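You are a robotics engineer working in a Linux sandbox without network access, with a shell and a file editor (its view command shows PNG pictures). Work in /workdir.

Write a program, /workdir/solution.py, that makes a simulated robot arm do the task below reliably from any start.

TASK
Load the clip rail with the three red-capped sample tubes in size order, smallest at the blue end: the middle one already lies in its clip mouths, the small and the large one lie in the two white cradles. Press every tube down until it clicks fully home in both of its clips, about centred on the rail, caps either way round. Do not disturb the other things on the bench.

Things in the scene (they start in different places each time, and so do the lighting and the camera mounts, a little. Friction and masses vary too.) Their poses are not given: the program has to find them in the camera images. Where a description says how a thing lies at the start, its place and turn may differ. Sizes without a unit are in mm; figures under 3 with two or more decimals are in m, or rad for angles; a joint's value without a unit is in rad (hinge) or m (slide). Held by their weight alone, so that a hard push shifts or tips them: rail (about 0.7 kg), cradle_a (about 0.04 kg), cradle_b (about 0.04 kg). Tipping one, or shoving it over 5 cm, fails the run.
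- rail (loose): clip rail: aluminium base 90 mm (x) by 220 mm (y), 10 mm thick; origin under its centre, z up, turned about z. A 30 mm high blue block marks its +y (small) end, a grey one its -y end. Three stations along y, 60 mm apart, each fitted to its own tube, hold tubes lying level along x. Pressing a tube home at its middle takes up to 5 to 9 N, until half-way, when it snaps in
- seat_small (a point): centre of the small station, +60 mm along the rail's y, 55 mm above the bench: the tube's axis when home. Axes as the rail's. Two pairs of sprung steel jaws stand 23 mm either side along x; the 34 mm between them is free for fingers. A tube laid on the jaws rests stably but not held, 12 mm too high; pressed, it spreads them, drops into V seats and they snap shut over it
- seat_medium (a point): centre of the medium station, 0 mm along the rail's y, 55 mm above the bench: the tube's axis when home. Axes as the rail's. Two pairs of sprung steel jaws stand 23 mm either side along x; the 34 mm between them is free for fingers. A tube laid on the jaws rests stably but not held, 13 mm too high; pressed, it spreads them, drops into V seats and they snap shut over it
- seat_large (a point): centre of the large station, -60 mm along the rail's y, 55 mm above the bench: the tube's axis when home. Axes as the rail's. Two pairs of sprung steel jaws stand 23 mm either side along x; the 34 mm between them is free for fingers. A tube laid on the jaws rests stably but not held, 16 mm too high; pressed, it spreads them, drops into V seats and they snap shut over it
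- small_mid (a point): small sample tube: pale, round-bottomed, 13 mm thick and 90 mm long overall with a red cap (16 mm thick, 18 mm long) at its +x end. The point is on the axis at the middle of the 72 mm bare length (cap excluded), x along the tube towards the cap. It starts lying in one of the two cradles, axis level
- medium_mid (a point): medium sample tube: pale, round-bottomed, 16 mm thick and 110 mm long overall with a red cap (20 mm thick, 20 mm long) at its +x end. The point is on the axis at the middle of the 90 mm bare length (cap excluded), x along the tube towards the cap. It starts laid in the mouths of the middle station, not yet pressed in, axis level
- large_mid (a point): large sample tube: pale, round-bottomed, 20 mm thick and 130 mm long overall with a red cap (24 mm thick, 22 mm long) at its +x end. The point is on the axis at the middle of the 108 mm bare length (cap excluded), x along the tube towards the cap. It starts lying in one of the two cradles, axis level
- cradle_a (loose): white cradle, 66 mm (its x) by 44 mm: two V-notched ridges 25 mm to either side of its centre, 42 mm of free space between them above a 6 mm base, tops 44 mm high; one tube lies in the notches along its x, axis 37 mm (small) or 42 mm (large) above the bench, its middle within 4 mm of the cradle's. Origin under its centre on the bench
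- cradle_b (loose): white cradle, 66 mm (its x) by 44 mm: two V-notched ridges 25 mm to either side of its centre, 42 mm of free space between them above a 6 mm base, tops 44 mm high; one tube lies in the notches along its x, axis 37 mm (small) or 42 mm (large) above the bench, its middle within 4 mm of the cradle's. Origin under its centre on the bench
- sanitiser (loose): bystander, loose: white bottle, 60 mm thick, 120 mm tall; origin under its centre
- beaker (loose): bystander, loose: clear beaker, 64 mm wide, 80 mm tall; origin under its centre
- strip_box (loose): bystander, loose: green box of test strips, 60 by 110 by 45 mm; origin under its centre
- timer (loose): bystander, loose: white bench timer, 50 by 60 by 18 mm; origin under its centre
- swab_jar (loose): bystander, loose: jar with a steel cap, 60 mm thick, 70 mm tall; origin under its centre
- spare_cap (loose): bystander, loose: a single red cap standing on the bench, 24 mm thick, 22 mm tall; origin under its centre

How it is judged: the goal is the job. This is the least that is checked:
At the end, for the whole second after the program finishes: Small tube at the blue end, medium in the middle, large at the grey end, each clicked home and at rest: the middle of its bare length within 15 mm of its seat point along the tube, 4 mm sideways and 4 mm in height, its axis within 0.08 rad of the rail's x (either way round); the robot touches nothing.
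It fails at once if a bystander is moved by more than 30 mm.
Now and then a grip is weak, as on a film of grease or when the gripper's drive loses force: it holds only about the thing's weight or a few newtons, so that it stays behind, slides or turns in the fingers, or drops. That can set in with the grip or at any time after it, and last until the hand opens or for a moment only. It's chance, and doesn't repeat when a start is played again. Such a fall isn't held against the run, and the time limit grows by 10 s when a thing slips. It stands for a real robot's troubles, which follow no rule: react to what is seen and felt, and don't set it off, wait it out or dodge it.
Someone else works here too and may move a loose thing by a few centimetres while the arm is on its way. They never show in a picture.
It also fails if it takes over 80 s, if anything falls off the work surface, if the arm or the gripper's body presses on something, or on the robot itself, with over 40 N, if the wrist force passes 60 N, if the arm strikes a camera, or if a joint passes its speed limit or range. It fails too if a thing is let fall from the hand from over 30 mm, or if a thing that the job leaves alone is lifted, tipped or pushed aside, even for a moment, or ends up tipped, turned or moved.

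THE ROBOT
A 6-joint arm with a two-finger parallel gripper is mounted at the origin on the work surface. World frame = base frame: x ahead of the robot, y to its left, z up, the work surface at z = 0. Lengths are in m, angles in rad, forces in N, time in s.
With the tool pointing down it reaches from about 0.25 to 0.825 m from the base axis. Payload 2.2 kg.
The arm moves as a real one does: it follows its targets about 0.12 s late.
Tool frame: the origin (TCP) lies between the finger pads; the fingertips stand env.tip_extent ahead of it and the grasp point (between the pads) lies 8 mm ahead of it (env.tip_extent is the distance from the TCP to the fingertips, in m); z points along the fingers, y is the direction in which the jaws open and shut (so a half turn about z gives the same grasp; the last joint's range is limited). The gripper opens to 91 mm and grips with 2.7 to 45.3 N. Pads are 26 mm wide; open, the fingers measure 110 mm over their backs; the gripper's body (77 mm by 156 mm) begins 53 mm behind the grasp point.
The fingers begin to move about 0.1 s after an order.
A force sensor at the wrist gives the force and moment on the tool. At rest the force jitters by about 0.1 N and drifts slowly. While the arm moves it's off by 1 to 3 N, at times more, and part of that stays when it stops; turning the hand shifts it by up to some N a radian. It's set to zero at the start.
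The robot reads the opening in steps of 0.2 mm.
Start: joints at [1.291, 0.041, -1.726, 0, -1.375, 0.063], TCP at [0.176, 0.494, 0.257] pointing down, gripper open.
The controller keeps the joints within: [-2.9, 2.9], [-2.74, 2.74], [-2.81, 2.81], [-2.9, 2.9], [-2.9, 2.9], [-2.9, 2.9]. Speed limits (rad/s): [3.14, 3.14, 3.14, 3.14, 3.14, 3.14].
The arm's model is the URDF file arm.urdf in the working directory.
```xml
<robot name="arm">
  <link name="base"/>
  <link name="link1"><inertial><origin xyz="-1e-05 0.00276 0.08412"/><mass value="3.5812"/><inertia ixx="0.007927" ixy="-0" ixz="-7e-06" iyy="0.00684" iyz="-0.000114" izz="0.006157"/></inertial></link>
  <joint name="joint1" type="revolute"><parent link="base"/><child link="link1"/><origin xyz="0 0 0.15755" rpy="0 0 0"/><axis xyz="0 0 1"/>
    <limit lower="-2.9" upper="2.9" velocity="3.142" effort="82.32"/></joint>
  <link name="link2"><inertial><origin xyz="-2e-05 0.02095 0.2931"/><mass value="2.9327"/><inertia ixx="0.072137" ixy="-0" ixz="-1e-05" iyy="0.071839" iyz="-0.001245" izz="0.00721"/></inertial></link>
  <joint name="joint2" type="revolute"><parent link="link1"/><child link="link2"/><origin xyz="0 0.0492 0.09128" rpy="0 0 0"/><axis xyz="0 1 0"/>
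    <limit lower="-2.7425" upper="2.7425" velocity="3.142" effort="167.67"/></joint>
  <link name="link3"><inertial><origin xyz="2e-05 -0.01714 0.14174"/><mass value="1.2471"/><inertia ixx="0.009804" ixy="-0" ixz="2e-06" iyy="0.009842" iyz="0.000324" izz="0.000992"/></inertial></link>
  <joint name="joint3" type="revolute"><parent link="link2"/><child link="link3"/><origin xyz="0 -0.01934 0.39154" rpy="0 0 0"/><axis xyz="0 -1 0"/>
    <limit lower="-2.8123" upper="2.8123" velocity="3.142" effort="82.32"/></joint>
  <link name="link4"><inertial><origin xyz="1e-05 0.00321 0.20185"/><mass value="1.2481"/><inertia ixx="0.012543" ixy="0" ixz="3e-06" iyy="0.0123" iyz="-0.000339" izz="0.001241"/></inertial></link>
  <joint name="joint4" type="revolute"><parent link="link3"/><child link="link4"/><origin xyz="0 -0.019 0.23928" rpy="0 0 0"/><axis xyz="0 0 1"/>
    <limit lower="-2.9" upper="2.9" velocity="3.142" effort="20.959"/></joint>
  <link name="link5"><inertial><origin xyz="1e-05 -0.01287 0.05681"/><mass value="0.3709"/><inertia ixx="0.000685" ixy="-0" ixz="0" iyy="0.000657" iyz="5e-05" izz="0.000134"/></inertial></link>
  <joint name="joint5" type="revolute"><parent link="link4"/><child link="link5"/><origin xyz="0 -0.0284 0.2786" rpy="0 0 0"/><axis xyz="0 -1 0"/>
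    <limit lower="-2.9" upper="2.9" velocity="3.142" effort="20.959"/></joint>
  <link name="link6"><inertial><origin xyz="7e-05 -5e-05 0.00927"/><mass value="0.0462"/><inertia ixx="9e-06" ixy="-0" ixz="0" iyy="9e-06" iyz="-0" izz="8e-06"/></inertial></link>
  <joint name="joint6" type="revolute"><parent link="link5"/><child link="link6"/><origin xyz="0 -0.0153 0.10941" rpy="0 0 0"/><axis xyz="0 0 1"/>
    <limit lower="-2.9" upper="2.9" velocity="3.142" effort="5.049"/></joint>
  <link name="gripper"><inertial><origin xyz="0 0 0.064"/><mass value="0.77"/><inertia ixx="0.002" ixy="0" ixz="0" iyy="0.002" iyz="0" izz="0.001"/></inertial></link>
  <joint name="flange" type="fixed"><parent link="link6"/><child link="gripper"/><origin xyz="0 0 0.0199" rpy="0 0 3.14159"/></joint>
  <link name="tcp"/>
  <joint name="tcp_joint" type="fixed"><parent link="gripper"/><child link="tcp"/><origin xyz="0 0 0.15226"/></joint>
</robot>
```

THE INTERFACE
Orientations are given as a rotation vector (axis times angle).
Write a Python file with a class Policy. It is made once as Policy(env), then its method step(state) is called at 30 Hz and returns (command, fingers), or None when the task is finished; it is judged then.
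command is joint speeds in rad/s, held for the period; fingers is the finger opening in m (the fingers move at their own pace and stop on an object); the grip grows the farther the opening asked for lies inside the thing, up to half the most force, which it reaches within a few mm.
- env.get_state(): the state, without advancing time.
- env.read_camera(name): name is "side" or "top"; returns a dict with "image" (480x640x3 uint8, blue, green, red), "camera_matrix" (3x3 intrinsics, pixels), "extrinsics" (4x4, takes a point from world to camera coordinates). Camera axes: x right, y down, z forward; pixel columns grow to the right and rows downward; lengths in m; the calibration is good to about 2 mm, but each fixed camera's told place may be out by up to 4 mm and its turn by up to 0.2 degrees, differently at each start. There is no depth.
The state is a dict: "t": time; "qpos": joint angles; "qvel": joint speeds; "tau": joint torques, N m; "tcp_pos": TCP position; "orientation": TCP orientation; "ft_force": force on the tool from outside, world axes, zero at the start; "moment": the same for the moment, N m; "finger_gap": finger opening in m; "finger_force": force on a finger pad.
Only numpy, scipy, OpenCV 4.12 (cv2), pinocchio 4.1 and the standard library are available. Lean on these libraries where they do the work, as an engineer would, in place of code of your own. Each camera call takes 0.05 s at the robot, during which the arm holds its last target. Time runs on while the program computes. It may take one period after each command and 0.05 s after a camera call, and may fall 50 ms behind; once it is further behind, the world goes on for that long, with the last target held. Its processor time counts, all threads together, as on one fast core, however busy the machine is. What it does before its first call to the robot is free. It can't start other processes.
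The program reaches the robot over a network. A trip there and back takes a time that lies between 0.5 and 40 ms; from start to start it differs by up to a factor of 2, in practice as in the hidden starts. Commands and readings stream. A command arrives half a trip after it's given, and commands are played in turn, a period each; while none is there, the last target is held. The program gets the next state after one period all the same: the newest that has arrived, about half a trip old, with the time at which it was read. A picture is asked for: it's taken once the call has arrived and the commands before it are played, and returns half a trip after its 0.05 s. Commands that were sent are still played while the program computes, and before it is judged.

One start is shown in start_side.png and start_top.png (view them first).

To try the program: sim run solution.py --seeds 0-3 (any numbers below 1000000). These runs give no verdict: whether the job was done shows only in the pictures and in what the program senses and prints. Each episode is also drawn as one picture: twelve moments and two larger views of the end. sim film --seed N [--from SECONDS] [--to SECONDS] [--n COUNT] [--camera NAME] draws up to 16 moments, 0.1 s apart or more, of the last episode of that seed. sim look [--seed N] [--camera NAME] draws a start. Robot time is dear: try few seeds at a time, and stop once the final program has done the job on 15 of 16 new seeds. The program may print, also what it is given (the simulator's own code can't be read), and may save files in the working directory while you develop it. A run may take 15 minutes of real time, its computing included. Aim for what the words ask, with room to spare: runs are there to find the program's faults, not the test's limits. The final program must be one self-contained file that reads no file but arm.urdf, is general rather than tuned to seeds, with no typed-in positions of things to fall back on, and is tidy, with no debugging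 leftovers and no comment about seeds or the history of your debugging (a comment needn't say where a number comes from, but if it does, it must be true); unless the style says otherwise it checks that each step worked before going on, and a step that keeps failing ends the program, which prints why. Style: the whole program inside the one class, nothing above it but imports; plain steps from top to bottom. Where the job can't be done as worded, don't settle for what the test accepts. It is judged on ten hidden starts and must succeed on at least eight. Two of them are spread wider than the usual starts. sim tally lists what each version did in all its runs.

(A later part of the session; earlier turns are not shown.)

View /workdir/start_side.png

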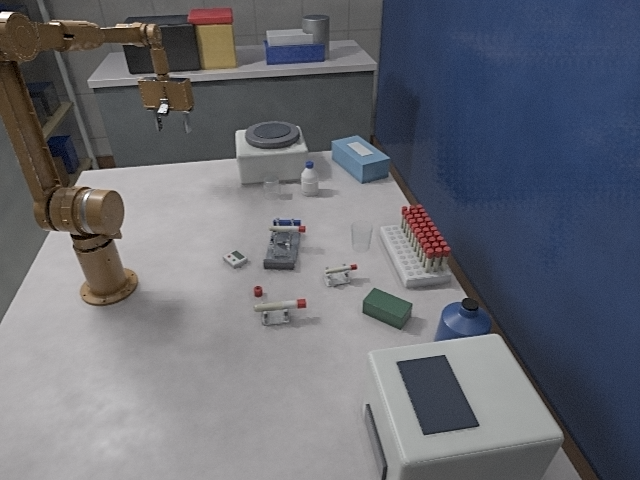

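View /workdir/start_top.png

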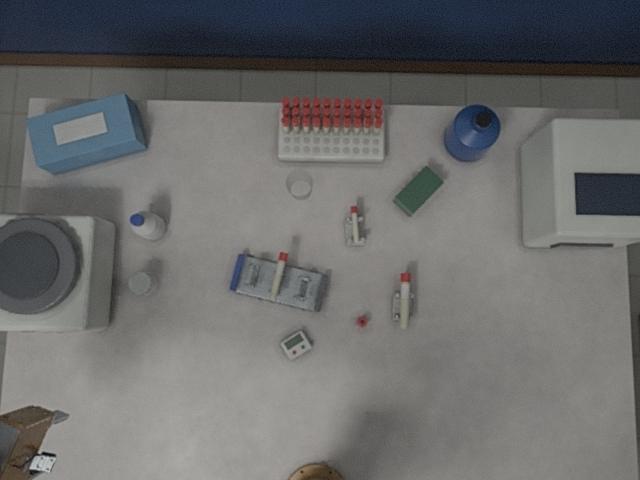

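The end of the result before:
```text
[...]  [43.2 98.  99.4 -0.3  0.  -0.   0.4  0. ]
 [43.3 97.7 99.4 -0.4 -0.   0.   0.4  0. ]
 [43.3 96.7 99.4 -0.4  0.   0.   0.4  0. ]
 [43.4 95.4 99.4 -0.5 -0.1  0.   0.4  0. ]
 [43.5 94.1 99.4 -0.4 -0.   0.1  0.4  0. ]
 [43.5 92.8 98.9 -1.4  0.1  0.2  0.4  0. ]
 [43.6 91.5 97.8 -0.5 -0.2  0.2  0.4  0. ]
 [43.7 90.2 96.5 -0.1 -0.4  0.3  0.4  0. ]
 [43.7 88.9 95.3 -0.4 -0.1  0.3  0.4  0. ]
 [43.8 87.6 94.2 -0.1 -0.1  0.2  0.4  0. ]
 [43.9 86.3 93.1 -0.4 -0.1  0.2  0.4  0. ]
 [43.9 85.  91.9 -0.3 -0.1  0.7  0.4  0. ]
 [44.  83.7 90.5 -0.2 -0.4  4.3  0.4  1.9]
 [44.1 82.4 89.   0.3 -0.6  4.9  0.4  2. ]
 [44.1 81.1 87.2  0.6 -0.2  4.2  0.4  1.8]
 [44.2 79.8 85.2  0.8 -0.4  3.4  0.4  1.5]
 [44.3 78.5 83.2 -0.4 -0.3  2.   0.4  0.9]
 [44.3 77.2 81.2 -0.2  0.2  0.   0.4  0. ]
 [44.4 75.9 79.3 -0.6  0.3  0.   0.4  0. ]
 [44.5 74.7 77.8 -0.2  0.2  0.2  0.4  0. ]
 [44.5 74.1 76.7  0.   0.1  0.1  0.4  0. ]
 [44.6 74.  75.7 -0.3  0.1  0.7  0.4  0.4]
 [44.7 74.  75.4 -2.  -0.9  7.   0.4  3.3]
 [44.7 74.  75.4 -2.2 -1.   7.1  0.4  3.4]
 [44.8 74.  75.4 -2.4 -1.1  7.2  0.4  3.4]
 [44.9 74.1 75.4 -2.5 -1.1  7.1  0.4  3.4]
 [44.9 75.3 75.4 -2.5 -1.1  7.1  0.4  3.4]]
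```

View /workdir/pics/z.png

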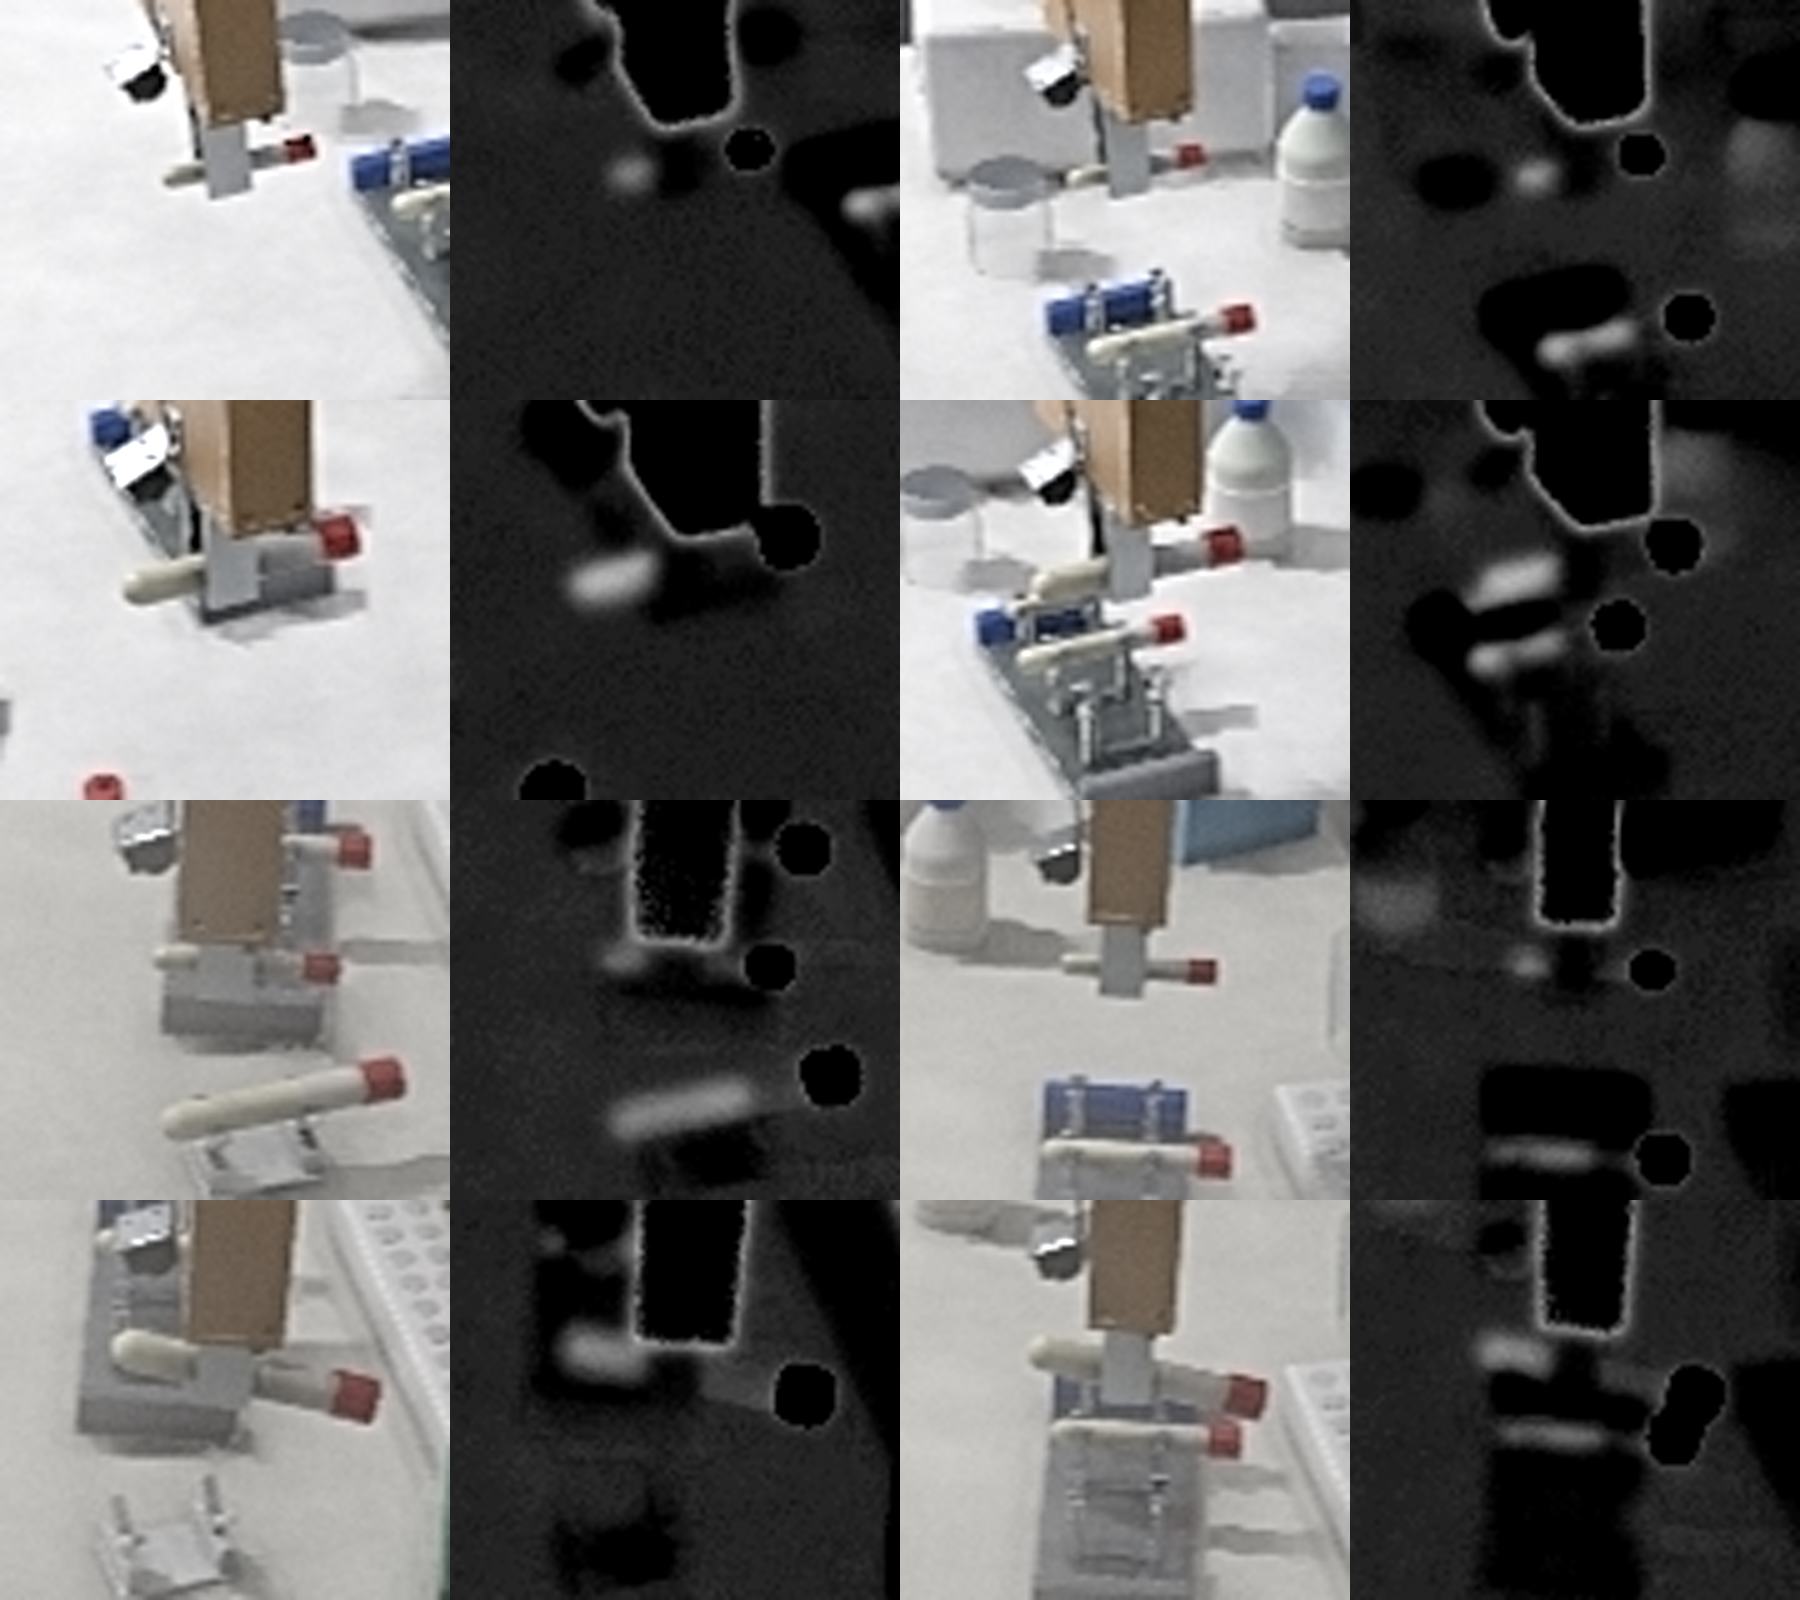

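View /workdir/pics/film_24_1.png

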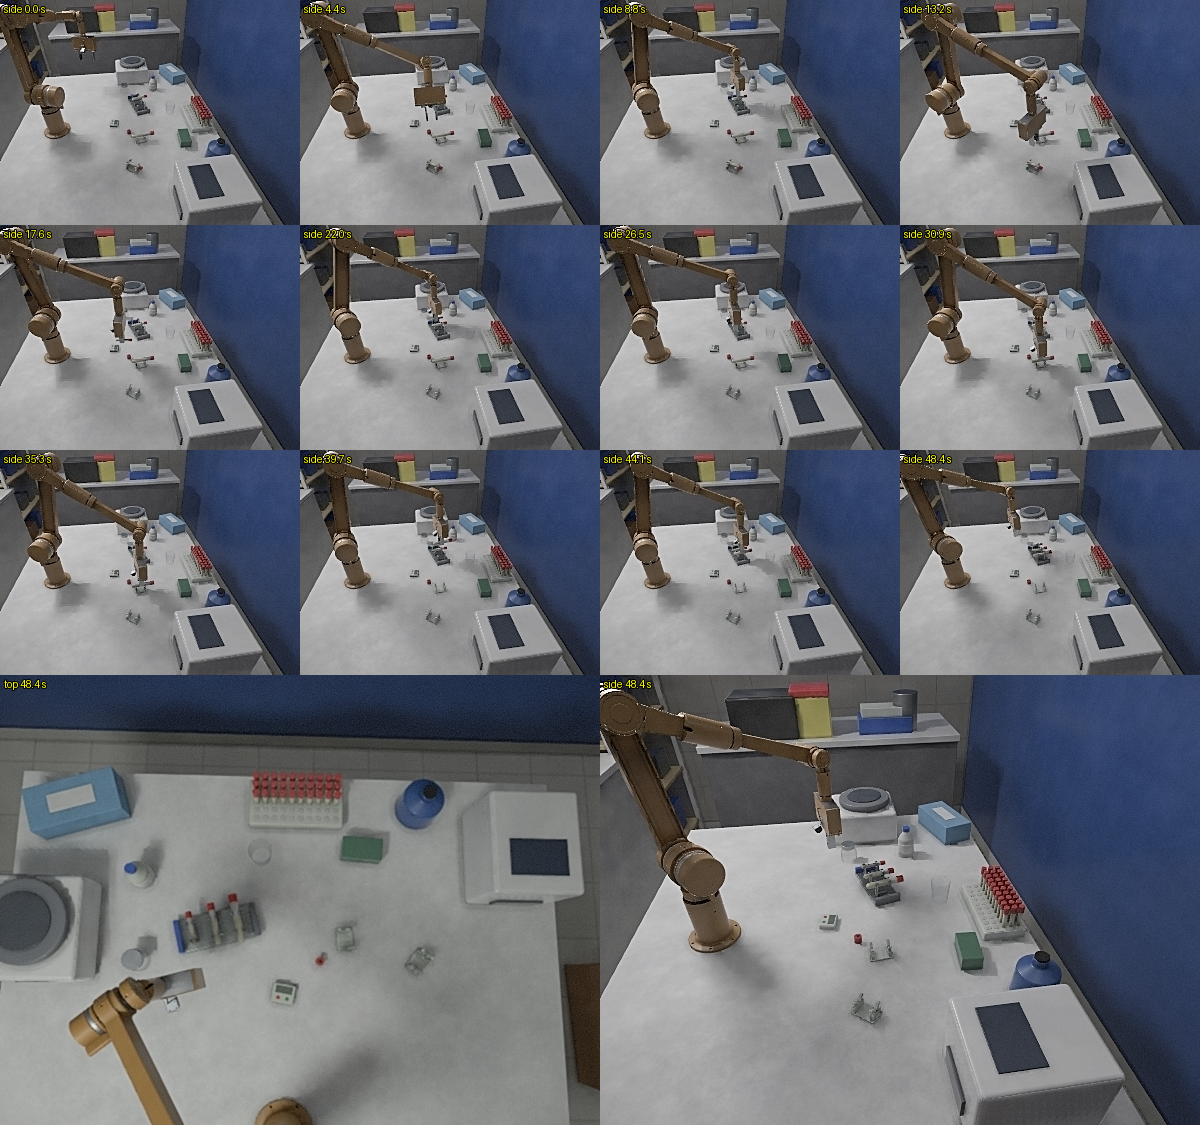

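```bash
cd /workdir; python3 - <<'E'
from lib import *
L=load('r_27023')[0];m=L[(L[:,0]>29.4)&(L[:,0]<32)];print(m[:,13].round(1))
s=open('work.py').read()
a=s.index('    def survey_tube');b=s.index('    # ------------------------------------------------------------------ cameras')
s=s[:a]+'''    def survey_tube(self, name):
        """Look at a tube with the arm out of the way; stand farther off if it is not to be seen."""
        tube = self.tube[name]
        points = self.place(tube, [[x, y, 0] for x in (-0.065, 0.085) for y in (-0.04, 0.04)])
        if np.linalg.norm(tube[:2] - self.rail[:2]) < 0.11:
            points = np.r_[points, self.rail_corners()]
        for pose in [self.viewpoint(tube, points, ("top", "side"))] + self.parking():
            yield from self.look_from(pose)
            self.find_rail()
            if self.find_tube(name):
                return
        raise self.Retry("cannot see it")

    def survey_rail(self):
        """Look at the rail with the arm out of the way; stand farther off if it is not to be seen."""
        for pose in [self.viewpoint(self.rail, self.rail_corners(), ("top",))] + self.parking():
            yield from self.look_from(pose, ("top",))
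            if self.find_rail():
                return
        raise self.Abort("cannot see the rail")

    def pick(self, name):
        """Grip a tube at its middle and lift it."""
        size = self.TUBES[name]
        wide = 2 * size["r"] + 0.018
        grasp = self.aligned(self.lifted(self.tube[name], -0.003))
        grasp[4] = np.clip(grasp[4], -0.5, 0.5)
        grasp[2] = max(grasp[2], self.tip + 0.001 + 0.013 * abs(np.sin(grasp[4])))
        along, sideways, height = self.from_seat(name)
        if abs(along) < 0.03 and abs(sideways) < 0.008 and height > -0.008:
            if height < 0.004:
                raise self.Abort(f"the {name} tube is clipped in off-centre; pulling it out could lift the rail")
            grasp[:2] -= along * self.axes(self.rail)[:2, 0]       # the fingers only fit between the clips
        self.opening = wide
        yield from self.look_from(self.above(grasp), ("side",))
        if self.cap_moved(name):
            raise self.Retry("it has moved")

        blocked = yield from self.move(self.lifted(grasp, max(0.03, 0.07 - grasp[2])), speed=0.25, max_force=8)
        if not blocked:
            blocked = yield from self.move(grasp, speed=0.045, max_force=4)
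        if blocked:
            yield from self.move(self.lifted(grasp, self.hand()[0][2] - grasp[2] + 0.001), speed=0.05)
            if self.pose[2] - self.tip > self.tube[name][2] - 0.002:
                raise self.Retry("the fingers met something on the way down")
        yield from self.fingers(2 * size["r"] - 0.008)
        print("DBG grip", round(self.state["finger_gap"], 4), round(self.state["finger_force"], 1), self.state["ft_force"].round(1))
        if not self.holding(name):
            yield from self.fingers(wide)
            raise self.Retry("the fingers did not close on it")
        self.cap_in_hand = (self.cap_of(name, self.tube[name]) - self.pose[:3]) @ self.axes(self.pose) * [1, 0, 1]

        grasp = self.pose
        if (yield from self.move(self.above(grasp), speed=0.2, until=lambda: self.weak_below(grasp[2] + 0.025))):
            yield from self.move(grasp, speed=0.08, max_force=5)
            yield from self.fingers(wide)
            raise self.Retry("the grip is weak")

    def lay(self, name):
        """Carry the held tube to its station and let go once it is felt to rest in the clip mouths."""
        size = self.TUBES[name]
        missed = False
        for _ in range(self.ATTEMPTS):
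            yield from self.survey_rail()
            self.check_held(name)
            rest = self.aligned(self.lifted(self.seat(name), size["mouth"]))
            yield from self.look_from(self.above(rest), ("side",))
            self.check_held(name)
            middle, tilt, cap_side = self.tube_in_hand(name)
            if abs(tilt) > 0.4 or abs(middle[0]) > 0.008:
                yield from self.set_down(name, middle, tilt, cap_side)
                raise self.Retry("it shifted in the fingers and was set down for a new grip")
            if self.home and all(self.cap_moved(other, if_hidden=True) for other in self.home):
                self.say("the rail has moved")
                continue

            target = np.r_[rest[:4], -np.clip(tilt, -0.33, 0.33)]   # the hand leans so that the tube lies level
            target[2] -= (self.axes(target) @ middle)[2]
            yield from self.move(self.lifted(target, 0.018), speed=0.22)
            if not (yield from self.move(self.lifted(target, 0.003), speed=0.04, max_force=4)):
                yield from self.wait(0.07)
                felt = yield from self.move(self.lifted(target, -0.006), speed=0.014, max_force=2)
            else:
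                felt = self.hand()[0][2] < target[2] + 0.007
            print("DBG lay", felt, ((self.hand()[0] - target[:3]) * 1000).round(1), self.state["ft_force"].round(1), round(self.state["finger_force"], 1))
            self.check_held(name)
            if felt or missed or self.weak_below(target[2] + 0.007):
                yield from self.fingers(2 * size["r"] + 0.012)
                self.tube[name] = np.r_[rest[:3], rest[3] + (cap_side < 0) * np.pi, 0]
                yield from self.move(self.lifted(np.r_[rest[:4], target[4]], self.tip + size["r"] + 0.009), speed=0.12)
                return
            self.say("the clips are not felt where they should be")
            missed = True
            yield from self.raise_hand()
        raise self.Abort(f"cannot lay the {name} tube in its clips")

    def set_down(self, name, middle, tilt, cap_side):
        """Lay the held tube on a free patch of bench: its lower end first, then pivot it about that end."""
        size = self.TUBES[name]
        pose = np.r_[self.free_patch(), self.TRAVEL_Z, 0, -np.clip(tilt, -0.55, 0.55)]
        middle, slope = self.axes(pose) @ middle, tilt + pose[4]
        down = -1 if slope > 0 else 1                               # the way along x in which the tube slopes down
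        reach = size["bare"] / 2 + size["cap"] * (down == cap_side) + down * middle @ [np.cos(slope), 0, np.sin(slope)]
        lowest = self.tip + 0.002 + 0.013 * abs(np.sin(pose[4]))
        arc = [np.r_[pose[0] + down * reach * (1 - np.cos(a)), pose[1],
                     max(size["cap_r"] * np.cos(a) + reach * np.sin(a), lowest), pose[3:]]
               for a in np.linspace(abs(slope), 0, 2 + int(abs(slope) / 0.3))]
        yield from self.move(self.above(arc[0]), speed=self.CARRY_SPEED)
        self.check_held(name)
        yield from self.move(self.lifted(arc[0], 0.015), speed=0.2, max_force=8)
        self.opening = 2 * size["r"] - 0.001                        # a light grip lets the tube turn
        for point in arc:
            if (yield from self.move(point, speed=0.05, max_force=12)):
                break
        print("DBG setdown", self.pose.round(3), self.state["ft_force"].round(1), round(self.state["finger_force"], 1))
        yield from self.wait(0.1)
        yield from self.fingers(2 * size["r"] + 0.004)
        yield from self.fingers(2 * size["r"] + 0.014)
        self.tube[name] = np.r_[pose[:2], size["cap_r"], (cap_side < 0) * np.pi, 0]

    def press(self, name):
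        """Push a tube down with the shut fingertips; it is home if it stops them at the seat's height."""
        size = self.TUBES[name]
        home = self.aligned(self.lifted(self.seat(name), size["r"] + self.tip))
        self.opening = 0.0
        if np.linalg.norm(self.pose[:2] - home[:2]) > 0.005:
            yield from self.look_from(self.above(home), ("side",))
            if self.cap_moved(name):
                raise self.Retry("it has moved")
        yield from self.move(self.lifted(home, size["mouth"] + 0.005), speed=0.22)
        yield from self.fingers(0.0)
        free_force = self.state["ft_force"][2]
        yield from self.move(self.lifted(home, -0.0025), speed=0.022, max_force=16)
        yield from self.wait(0.25)
        too_high, force = self.hand()[0][2] - home[2], self.state["ft_force"][2] - free_force
        self.say(f"{name} tube pressed: {force:.1f} N at {1000 * too_high:+.1f} mm from the seat's height")
        yield from self.raise_hand()
        if too_high > 0.0015 or force < 3.5:
            raise self.Retry("it is not felt to be home")
        self.tube[name][2] = self.SEAT_Z

    def inspect(self):
        """Stand clear and strike from the list any tube that is not seen lying home."""
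        yield from self.look_from(self.viewpoint(self.rail, self.rail_corners(0.08), ("top", "side")))
        self.find_rail()
        for name in self.TUBES:
            seen = self.find_tube(name)
            offset = self.from_seat(name)
            self.say(f"{name} tube " + (f"lies {np.round(1000 * offset, 1)} mm from its seat" if seen else "not seen"))
            if not (seen and self.on_station(name) and offset[2] < 0.007):
                self.home.discard(name)

    def holding(self, name):
        return -0.003 < self.state["finger_gap"] - 2 * self.TUBES[name]["r"] < 0.005

    def weak_below(self, height):
        """Whether the pads have lost their force while the hand is below this height."""
        return self.state["finger_force"] < 6 and self.hand()[0][2] < height

    def check_held(self, name):
        if not self.holding(name):
            raise self.Retry("it has slipped from the fingers")

'''+s[b:]
a=s.index('    def cap_moved');b=s.index('    def find_rail')
s=s[:a]+'''    def cap_moved(self, name, if_hidden=False):
        """Whether the side camera misses a tube's cap at its known place."""
        cap = self.red_centre("side", name, self.tube[name])
        print("DBG moved", name, self.hidden("side", cap[None], self.pose), round(self.nearest_spot("side", cap)[1], 2))
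        if self.nearest_spot("side", cap)[1] < 1.7:
            return False
        return if_hidden or not self.hidden("side", cap[None], self.pose)

    def tube_in_hand(self, name):
        """How the held tube lies in the hand's frame, from the side view: its middle, the rise of
        its axis and the side (+1 or -1 along x) on which the cap is."""
        size = self.TUBES[name]
        origin, axes = self.hand()
        to_cap = (size["bare"] + size["cap"]) / 2
        caps = (self.on_plane("side", self.view["side"]["spots"], origin, axes[:, 1]) - origin) @ axes
        caps = [cap for cap in caps if np.linalg.norm(cap) < to_cap + size["bare"] / 2]
        best = (-np.inf, self.cap_in_hand, np.array([np.sign(self.cap_in_hand[0]), 0, 0]))
        print("DBG inhand caps", [((c - self.cap_in_hand) * 1000).round(1).tolist() for c in caps])
        if not any(np.linalg.norm(cap - self.cap_in_hand) < 0.0035 for cap in caps):
            for cap in caps:
                for miss in np.arange(-0.013, 0.0135, 0.001):       # by how much the axis passes the grasp point
                    angle = np.arctan2(cap[2], cap[0]) + miss / np.linalg.norm(cap)
                    axis = np.array([np.cos(angle), 0, np.sin(angle)])
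                    tail = cap - np.outer(size["cap"] / 2 + size["bare"] * np.linspace(0.68, 0.93, 8), axis)
                    score = np.median(self.sample("side", "yellow", origin + tail @ axes.T)) - 0.3 * abs(miss)
                    if score > max(best[0], 0.012):
                        best = (score, cap, axis)
        _, cap, axis = best
        cap_side = 1 if axis[0] > 0 else -1
        print("DBG inhand", round(best[0], 3), ((cap - to_cap * axis) * 1000).round(1), round(np.arcsin(cap_side * axis[2]), 2), cap_side, round(self.state["finger_force"], 1))
        return cap - to_cap * axis, np.arcsin(cap_side * axis[2]), cap_side

    def free_patch(self):
        """A nearby place on the bench that showed no edges while the whole bench was in sight."""
        patch = np.mgrid[-0.13:0.13:0.004, -0.09:0.09:0.004, 0:1].reshape(3, -1).T
        places = np.mgrid[0.32:0.61:0.04, -0.36:0.31:0.04, 0:1].reshape(3, -1).T

        def cost(place):
            u, v = self.project(self.camera["top"]["P"], place + patch).T
            edges = ndimage.map_coordinates(self.clutter, [v, u], order=0, cval=1)
            return np.mean(edges > 0.025) + 0.01 * np.linalg.norm(place[:2] - self.pose[:2])

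        return min(places, key=cost)[:2]

'''+s[b:]
s=s.replace('''        self.decoys = [spot for''','''        self.clutter = ndimage.gaussian_gradient_magnitude(self.view["top"]["grey"], 1.0)
        self.decoys = [spot for''')
s=s.replace('''        self.home = set()
''','''        self.clutter = None      # edge strength in the first top view
        self.cap_in_hand = None  # where the held tube's cap was in the hand's frame when gripped
        self.home = set()        # names of the tubes that are home
''')
s=s.replace("TRAVEL_Z = 0.145 ","TRAVEL_Z = 0.160 ").replace("    GRASP_AHEAD =","    CARRY_SPEED = 0.35\n    GRASP_AHEAD =",1)
# views remember the pose they were taken from
s=s.replace('''                grey=g, brown=r - b, blue=b - g, yellow=cv2.GaussianBlur(np.clip(yellow, -0.015, 0.1), (0, 0), 0.6),
                spots=self.red_spots(r - g, r - g - 2 * np.maximum(g - b, 0) > 0.06))
''','''                grey=g, brown=r - b, blue=b - g, yellow=cv2.GaussianBlur(yellow, (0, 0), 0.6), spots=spots, pose=self.pose)
''').replace('''            self.view[name] = dict(
''','''            yellow = cv2.morphologyEx(np.clip(yellow, -0.015, 0.1), cv2.MORPH_OPEN, np.ones((3, 3)))
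            spots = self.red_spots(r - g, r - g - 2 * np.maximum(g - b, 0) > 0.06)
            if name == "side":
                spots[:, 1] += 0.45      # lit from above, a cap looks reddest a little above its centre
            self.view[name] = dict(
''')
a=s.index('            rail = np.r_[block, 0, max(yaws');b=s.index('            for name in self.home:\n                self.tube[name][:3]')
s=s[:a]+'''            edge_yaw = max(yaws, key=lambda a: self.edge_sharpness(np.r_[block, 0, a, 0]))
            rail = np.r_[block, 0, (yaw + edge_yaw) / 2, 0]
            rail[:2] = self.place(rail, -self.BLUE_BLOCK)[:2]
            outline = self.place(rail, [[x, y, 0.02] for x in (-0.045, 0.045) for y in (-0.08, 0, 0.11)])
            if self.hidden("top", outline, self.view["top"]["pose"]):
                return False
            print("DBG rail", rail.round(4), round(edge_yaw - yaw, 4), round(width, 4), round(length, 4))
'''+s[b:]
s=s.replace('''                if match > max(0.55, rival - 0.02):
''','''                ends = self.place(pose, [[x, 0, 0] for x in (-0.05, 0, 0.07)])
                if match > max(0.55, rival - 0.02) and not self.hidden("top", ends, self.view["top"]["pose"]):
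''')
s=s.replace('''    def rail_corners(self):
        return self.place(self.rail, [[x, y, 0.03] for x in (-0.055, 0.055)''','''    def rail_corners(self, half_width=0.06):
        return self.place(self.rail, [[x, y, 0.03] for x in (-half_width, half_width)''')
s=s.replace('''        for pose in poses:
            if not any(self.hidden''','''        for pose in [self.pose] + poses:
            if not any(self.hidden''').replace('''"""The pose on the base's side of a goal, and least out of the way, that leaves points in sight."""''','''"""A pose that leaves the points in sight: the present one, or one on the way to the goal."""''')
s=s.replace('''    @staticmethod
    def aligned''','''    def above(self, pose):
        return self.lifted(pose, self.TRAVEL_Z - pose[2])

    @staticmethod
    def aligned''')
a=s.index('    def raise_hand');b=s.index('    def wait(')
s=s[:a]+'''    def raise_hand(self):
        yield from self.move(self.above(self.pose), speed=0.28)

    def look_from(self, pose, cameras=("top", "side")):
        yield from self.move(pose, speed=self.CARRY_SPEED if self.state["finger_force"] > 0.1 else 0.55)
        yield from self.settle()
        self.look(cameras)

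'''+s[b:]
s=s.replace('''max_force=None):
        """Move in a straight line. Returns True if stopped because the force rose by max_force."""
        start, way = self.pose, np.asarray(goal) - self.pose
''','''max_force=np.inf, until=lambda: False):
        """Move in a straight line. Returns True if stopped by until() or a change of force over max_force."""
        start, way = self.pose, np.asarray(goal) - self.pose
        if np.allclose(way, 0):
            return False
''').replace('''if max_force and np.linalg.norm(self.state["ft_force"] - rest_force) > max_force:''','''if until() or np.linalg.norm(self.state["ft_force"] - rest_force) > max_force:''')
s=s.replace('''        return abs(along) < 0.010 and abs(sideways)''','''        centred = abs(along) < (0.014 if height < 0.004 else 0.010)     # pressing may shift it a little
        return centred and abs(sideways)''')
open('work.py','w').write(s)
E
python3 mk.py; sim run dev.py --seeds 10,14,5,12 | grep -v -E ' cal |cand'
```

```text
[22.6 22.6 22.6 22.6 22.6 16.5 13.1 12.4 12.2 12.1 12.1 12.1 12.1 12.1 12.1 12.1 12.1 12.1 12.1 12.1 12.1 12.1 12.1 12.1 12.1 12.1 12.1 12.1 12.1 12.1 12.1
 12.1 12.1 12.1 12.1 12.1 12.1 12.1 12.1 12.1 12.1 12.1 12.1 12.1 12.1 12.1 12.1 12.1 12.1 12.1 12.1 12.1 12.1 12.1 12.1 12.1 12.1 12.1 12.1 12.1 12.1 12.1
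 12.1 12.1 12.1 12.1 12.1 12.1]
seed 10: ran (51.32 s, 0.37 s of it while the program computed)
  peaks (forces smoothed over 0.04 s; joint_speed as a share of its limit): {'wrist_N': 8.44, 'joint_speed': 0.69}
  printed:
      4.1     rail [ 0.6724  0.022   0.     -0.2441  0.    ] 0.002 0.0159 0.0859
      4.7     rail [ 0.6725  0.022   0.     -0.2437  0.    ] 0.004 0.0159 0.0861
      6.8     moved medium False 0.48
      9.2 s  medium tube pressed: 7.8 N at -0.8 mm from the seat's height
     12.0     moved small False 0.56
     14.3     grip 0.0125 22.7 [0.1 0.2 0. ]
     15.2 s  small tube: the grip is weak
     18.5     moved small False 0.5
     20.8     grip 0.0125 22.6 [-0.   0.1 -0. ]
     21.7 s  small tube: the grip is weak
     25.0     moved small False 0.49
     27.4     grip 0.0125 22.6 [ 0.1  0.  -0.1]
     28.5     rail [ 0.6724  0.0219  0.     -0.2438  0.    ] 0.004 0.0158 0.0862
     30.4     inhand caps [[0.0, 0.0, -2.4]]
     30.4     inhand -inf [ 0. -0.  3.] 0.0 1 22.7
     30.4     moved medium False 0.34
     32.4     lay True [ 0.5  0.1 -0.3] [-0.6 -1.   3. ] 22.6
     35.3 s  small tube pressed: 6.0 N at -0.9 mm from the seat's height
     38.0     moved large False 0.71
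     40.1     grip 0.0194 22.6 [0.  0.1 0.3]
     41.3     rail [ 0.6723  0.022   0.     -0.2438  0.    ] 0.004 0.0158 0.086
     42.6     inhand caps [[-0.6, 0.0, 0.5], [-26.9, 0.0, -25.1], [-10.2, 0.0, -63.7]]
     42.6     inhand -inf [-0. -0.  3.] 0.0 1 22.6
     42.6     moved medium False 0.35
     44.6     lay True [ 0.6 -0.1  0.2] [-0.5  0.1  3.4] 22.6
     47.7 s  large tube pressed: 7.5 N at -0.7 mm from the seat's height
     49.5     rail [ 0.6723  0.022   0.     -0.2439  0.    ] 0.004 0.0158 0.0862
     49.5 s  medium tube lies [ 4.6 -0.1 -0. ] mm from its seat
     49.5 s  small tube lies [-0.1 -0.  -0. ] mm from its seat
     49.5 s  large tube lies [-2.9  0.4 -0. ] mm from its seat
     49.5 s  done: all three tubes are home
    log 27023
seed 14: ran (38.74 s, 0.26 s of it while the program computed)
  peaks (forces smoothed over 0.04 s; joint_speed as a share of its limit): {'wrist_N': 6.81, 'joint_speed': 0.7}
  printed:
      4.1     rail [0.6685 0.0572 0.     0.255  0.    ] -0.006 0.0154 0.0848
      4.7     rail [0.6685 0.0573 0.     0.2532 0.    ] -0.006 0.0153 0.0844
      7.0     moved medium False 0.39
      9.5 s  medium tube pressed: 6.3 N at -0.7 mm from the seat's height
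     11.9     moved small False 0.21
     14.3     grip 0.0125 22.6 [-0.   0.1  0. ]
     15.9     rail [0.6689 0.0572 0.     0.2538 0.    ] -0.006 0.0154 0.0843
     17.5     inhand caps [[1.5, -0.0, 0.5]]
     17.5     inhand -inf [ 0. -0.  3.] 0.0 1 22.6
     17.5     moved medium False 0.49
     19.4     lay True [0.6 0.2 0.6] [-0.3  1.7  2.8] 22.6
     22.3 s  small tube pressed: 6.4 N at -0.9 mm from the seat's height
     25.1     moved large False 0.76
     27.3     grip 0.0194 22.6 [-0.1  0.1 -0. ]
     28.4     rail [0.6695 0.0567 0.     0.253  0.    ] -0.006 0.0155 0.0839
     30.2     inhand caps [[3.8, -0.0, -0.2], [-86.4, -0.0, -20.6], [-41.7, 0.0, -60.9]]
     30.2     inhand 0.052 [ 3.8 -0.   3. ] -0.0 1 22.6
     30.2     moved medium False 0.63
     32.0     lay True [0.8 0.1 1.3] [-0.5  2.   1.6] 22.6
     35.2 s  large tube pressed: 5.8 N at -0.7 mm from the seat's height
     37.0 s  medium tube lies [ 3.4 -0.5 -0. ] mm from its seat
     37.0 s  small tube lies [-2.  -0.6 -0. ] mm from its seat
     37.0 s  large tube lies [-3.1 -0.3 -0. ] mm from its seat
     37.0 s  done: all three tubes are home
    log 936
seed 5: ran (48.28 s, 0.37 s of it while the program computed)
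  peaks (forces smoothed over 0.04 s; joint_speed as a share of its limit): {'wrist_N': 7.68, 'joint_speed': 0.69}
  printed:
      4.2     rail [ 0.6154  0.1882  0.     -0.1443  0.    ] 0.002 0.0165 0.0836
      6.7     rail [ 0.6155  0.1882  0.     -0.1435  0.    ] 0.002 0.0165 0.084
      8.2     moved medium False 0.25
     10.7 s  medium tube pressed: 7.0 N at -0.8 mm from the seat's height
     13.5     moved small False 0.27
     15.9     grip 0.0125 22.6 [ 0.3 -0.2  0.2]
     16.8 s  small tube: the grip is weak
     20.0     moved small False 0.16
     22.4     grip 0.0125 22.6 [ 0.5 -0.   0.1]
     23.6     rail [ 0.6154  0.1883  0.     -0.1454  0.    ] 0.002 0.0164 0.0842
     25.5     inhand caps [[0.1, -0.0, -2.1]]
     25.5     inhand -inf [-0.  0.  3.] 0.0 1 22.6
     25.5     moved medium False 0.42
     27.5     lay True [ 0.6  0.2 -0.5] [-0.1  0.5  3.1] 22.7
     30.5 s  small tube pressed: 6.2 N at -0.9 mm from the seat's height
     33.8     moved large False 0.39
     36.0     grip 0.0194 22.6 [ 0.2 -0.2  0. ]
     37.1     rail [ 0.6154  0.1881  0.     -0.1447  0.    ] 0.002 0.0166 0.0838
     39.5     inhand caps [[0.2, 0.0, -6.6], [-27.1, 0.0, -33.6], [-17.1, 0.0, -69.1]]
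     39.5     inhand 0.051 [0.4 0.  2. ] -0.09 1 22.6
     39.5     moved medium False 0.14
     41.3     lay True [0.8 0.3 1.4] [0.3 1.1 1.5] 22.7
     44.6 s  large tube pressed: 7.2 N at -0.7 mm from the seat's height
     46.4     rail [ 0.6151  0.1882  0.     -0.1476  0.    ] -0.006 0.0166 0.0836
     46.4 s  medium tube lies [-2.5  0.6 -0. ] mm from its seat
     46.4 s  small tube lies [-0.2  0.4 -0. ] mm from its seat
     46.4 s  large tube lies [-1.4  1.  -0. ] mm from its seat
     46.4 s  done: all three tubes are home
    log 24906
seed 12: ran (39.98 s, 0.38 s of it while the program computed)
  peaks (forces smoothed over 0.04 s; joint_speed as a share of its limit): {'wrist_N': 12.71, 'joint_speed': 0.69}
  printed:
      4.1     rail [ 0.4202  0.1898  0.     -0.2279  0.    ] 0.0 0.0167 0.0833
      6.1     rail [ 0.4203  0.1897  0.     -0.2264  0.    ] 0.002 0.0166 0.0832
      7.5     moved medium False 0.44
      9.9 s  medium tube pressed: 10.8 N at -0.8 mm from the seat's height
     12.9     moved small False 0.37
     15.2     grip 0.0125 22.7 [-0.1  0.2 -0. ]
     16.4     rail [ 0.4196  0.19    0.     -0.2275  0.    ] 0.0 0.0167 0.0821
     18.8     inhand caps [[-1.5, 0.0, -2.2]]
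     18.8     inhand -inf [ 0. -0.  3.] 0.0 1 22.6
     18.8     moved medium False 0.54
     20.7     lay True [0.7 0.5 0.5] [-0.3  1.8  2.2] 22.7
     23.6 s  small tube pressed: 8.2 N at -0.9 mm from the seat's height
     26.5     moved large False 0.2
     28.6     grip 0.0194 22.6 [-0.1  0.1  0.1]
     29.8     rail [ 0.421   0.1901  0.     -0.2237  0.    ] -0.002 0.0158 0.0835
     31.4     inhand caps [[-2.1, 0.0, -6.0], [0.4, -0.0, -69.8]]
     31.4     inhand 0.062 [-2.   0.   0.1] -0.05 1 22.6
     31.4     moved medium False 1.0
     33.4     lay True [ 0.8  0.4 -1.4] [-0.2  1.8  1.3] 22.6
     36.5 s  large tube pressed: 12.0 N at -0.7 mm from the seat's height
     38.1     rail [ 0.4203  0.1905  0.     -0.2283  0.    ] -0.004 0.0155 0.0832
     38.1 s  medium tube lies [ 3.9 -0.7 -0. ] mm from its seat
     38.1 s  small tube lies [-1.  -0.8 -0. ] mm from its seat
     38.1 s  large tube lies [-2.1 -0.3 -0. ] mm from its seat
     38.1 s  done: all three tubes are home
    log 12262
seed 5 drawn, picture: /workdir/pics/film_28_5.png
seed 10 drawn, picture: /workdir/pics/film_28_10.png
seed 12 drawn, picture: /workdir/pics/film_28_12.png
seed 14 drawn, picture: /workdir/pics/film_28_14.png
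4 run
```

```bash
cd /workdir; python3 - <<'E'
from lib import *
np.set_printoptions(precision=1,threshold=99999,linewidth=220)
for i,a,b in(('27023',14.2,15.2),('27023',20.7,21.7),('24906',15.8,16.8),('24906',36,41),('12262',28.6,33)):
  L=load('r_'+i)[0];m=L[(L[:,0]>a)&(L[:,0]<b)];m=m[::max(1,len(m)//30)];print(i);print(m[:,13]);print(m[:,8]*1000)
E
python3 shots.py 936:37:top 936:30.2 24906:39.5 12262:31.4 12262:29.8:top 12262:16.4:top; python3 -c "
from lib import *
a=[s for s in load('r_936')[1] if s[0]=='top'][-1][1]['image'];b=[s for s in load('r_12262')[1] if s[0]=='top' and s[2]['t']<17][-1][1]['image'];cv2.imwrite('pics/z2.png',np.hstack([a,b]))"
```

View /workdir/pics/z2.png

View /workdir/pics/z.png

```text
27023
[22.6 22.6 22.7 22.7 16.9  5.3  1.7  0.5  0.3  0.3  0.3  0.3  0.3  0.3  0.3  0.   0.   0.   0.   0.   0.   0.   0.   0.   0.   0.   0.   0.   0. ]
[34.5 34.5 34.5 34.5 34.5 34.5 34.5 34.5 34.5 34.5 34.5 34.5 34.5 34.5 34.5 34.5 34.5 34.5 34.5 34.5 34.5 34.5 34.5 34.5 34.5 34.5 34.5 34.5 34.5]
27023
[22.6 22.6 22.6 22.6 22.6 12.7  4.   1.3  0.7  0.7  0.6  0.6  0.6  0.6  0.6  0.6  0.   0.   0.   0.   0.   0.   0.   0.   0.   0.   0.   0.   0.   0. ]
[34.5 34.5 34.5 34.5 34.5 34.5 34.5 34.5 34.5 34.5 34.5 34.5 34.5 34.5 34.5 34.5 34.5 34.5 34.5 34.5 34.5 34.5 34.5 34.5 34.5 34.5 34.5 34.5 34.5 34.5]
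24906
[22.6 22.6 22.6 22.6 22.6 12.7  4.   1.6  1.3  1.2  1.2  1.2  1.2  1.2  1.2  1.2  1.2  1.2  0.   0.   0.   0.   0.   0.   0.   0.   0.   0.   0.   0. ]
[34.4 34.4 34.4 34.4 34.4 34.4 34.4 34.4 34.4 34.5 34.8 35.1 35.2 35.2 35.2 35.2 35.2 35.2 35.2 35.2 35.2 35.2 35.2 35.2 35.2 35.2 35.2 35.2 35.2 35.2]
24906
[22.6 22.6 22.6 22.6 22.6 22.6 22.6 22.6 22.6 22.6 22.6 22.6 22.6 22.6 22.6 22.7 22.6 22.6 22.7 22.6 22.6 22.7 22.7 22.7 22.7 22.7 22.6 22.7 22.6 22.6 22.6 22.7 22.6 22.7 22.6]
[ 39.5  39.5  43.6  65.1  93.  118.5 142.7 157.8 159.8 160.6 161.8 164.8 163.8 164.2 164.3 164.3 164.4 164.4 164.4 163.  163.  163.2 163.1 162.4 161.5 160.9 160.7 152.6 126.2 101.3  91.4  89.1  83.7  77.6  73.3]
12262
[22.6 22.6 22.6 22.6 22.6 22.6 22.6 22.6 22.6 22.6 22.6 22.6 22.6 22.6 22.6 22.6 22.6 22.6 22.6 22.6 22.6 22.6 22.6 22.6 22.6 22.6 22.6 22.6 22.6 22.6 22.6]
[ 39.5  39.5  39.7  50.7  74.9 100.8 126.1 147.8 157.5 159.5 160.1 163.7 166.  166.  166.2 166.3 166.3 166.2 164.1 162.4 161.3 160.6 151.6 127.4 102.3  91.3  89.9  85.6  79.8  75.3  74.5]
```

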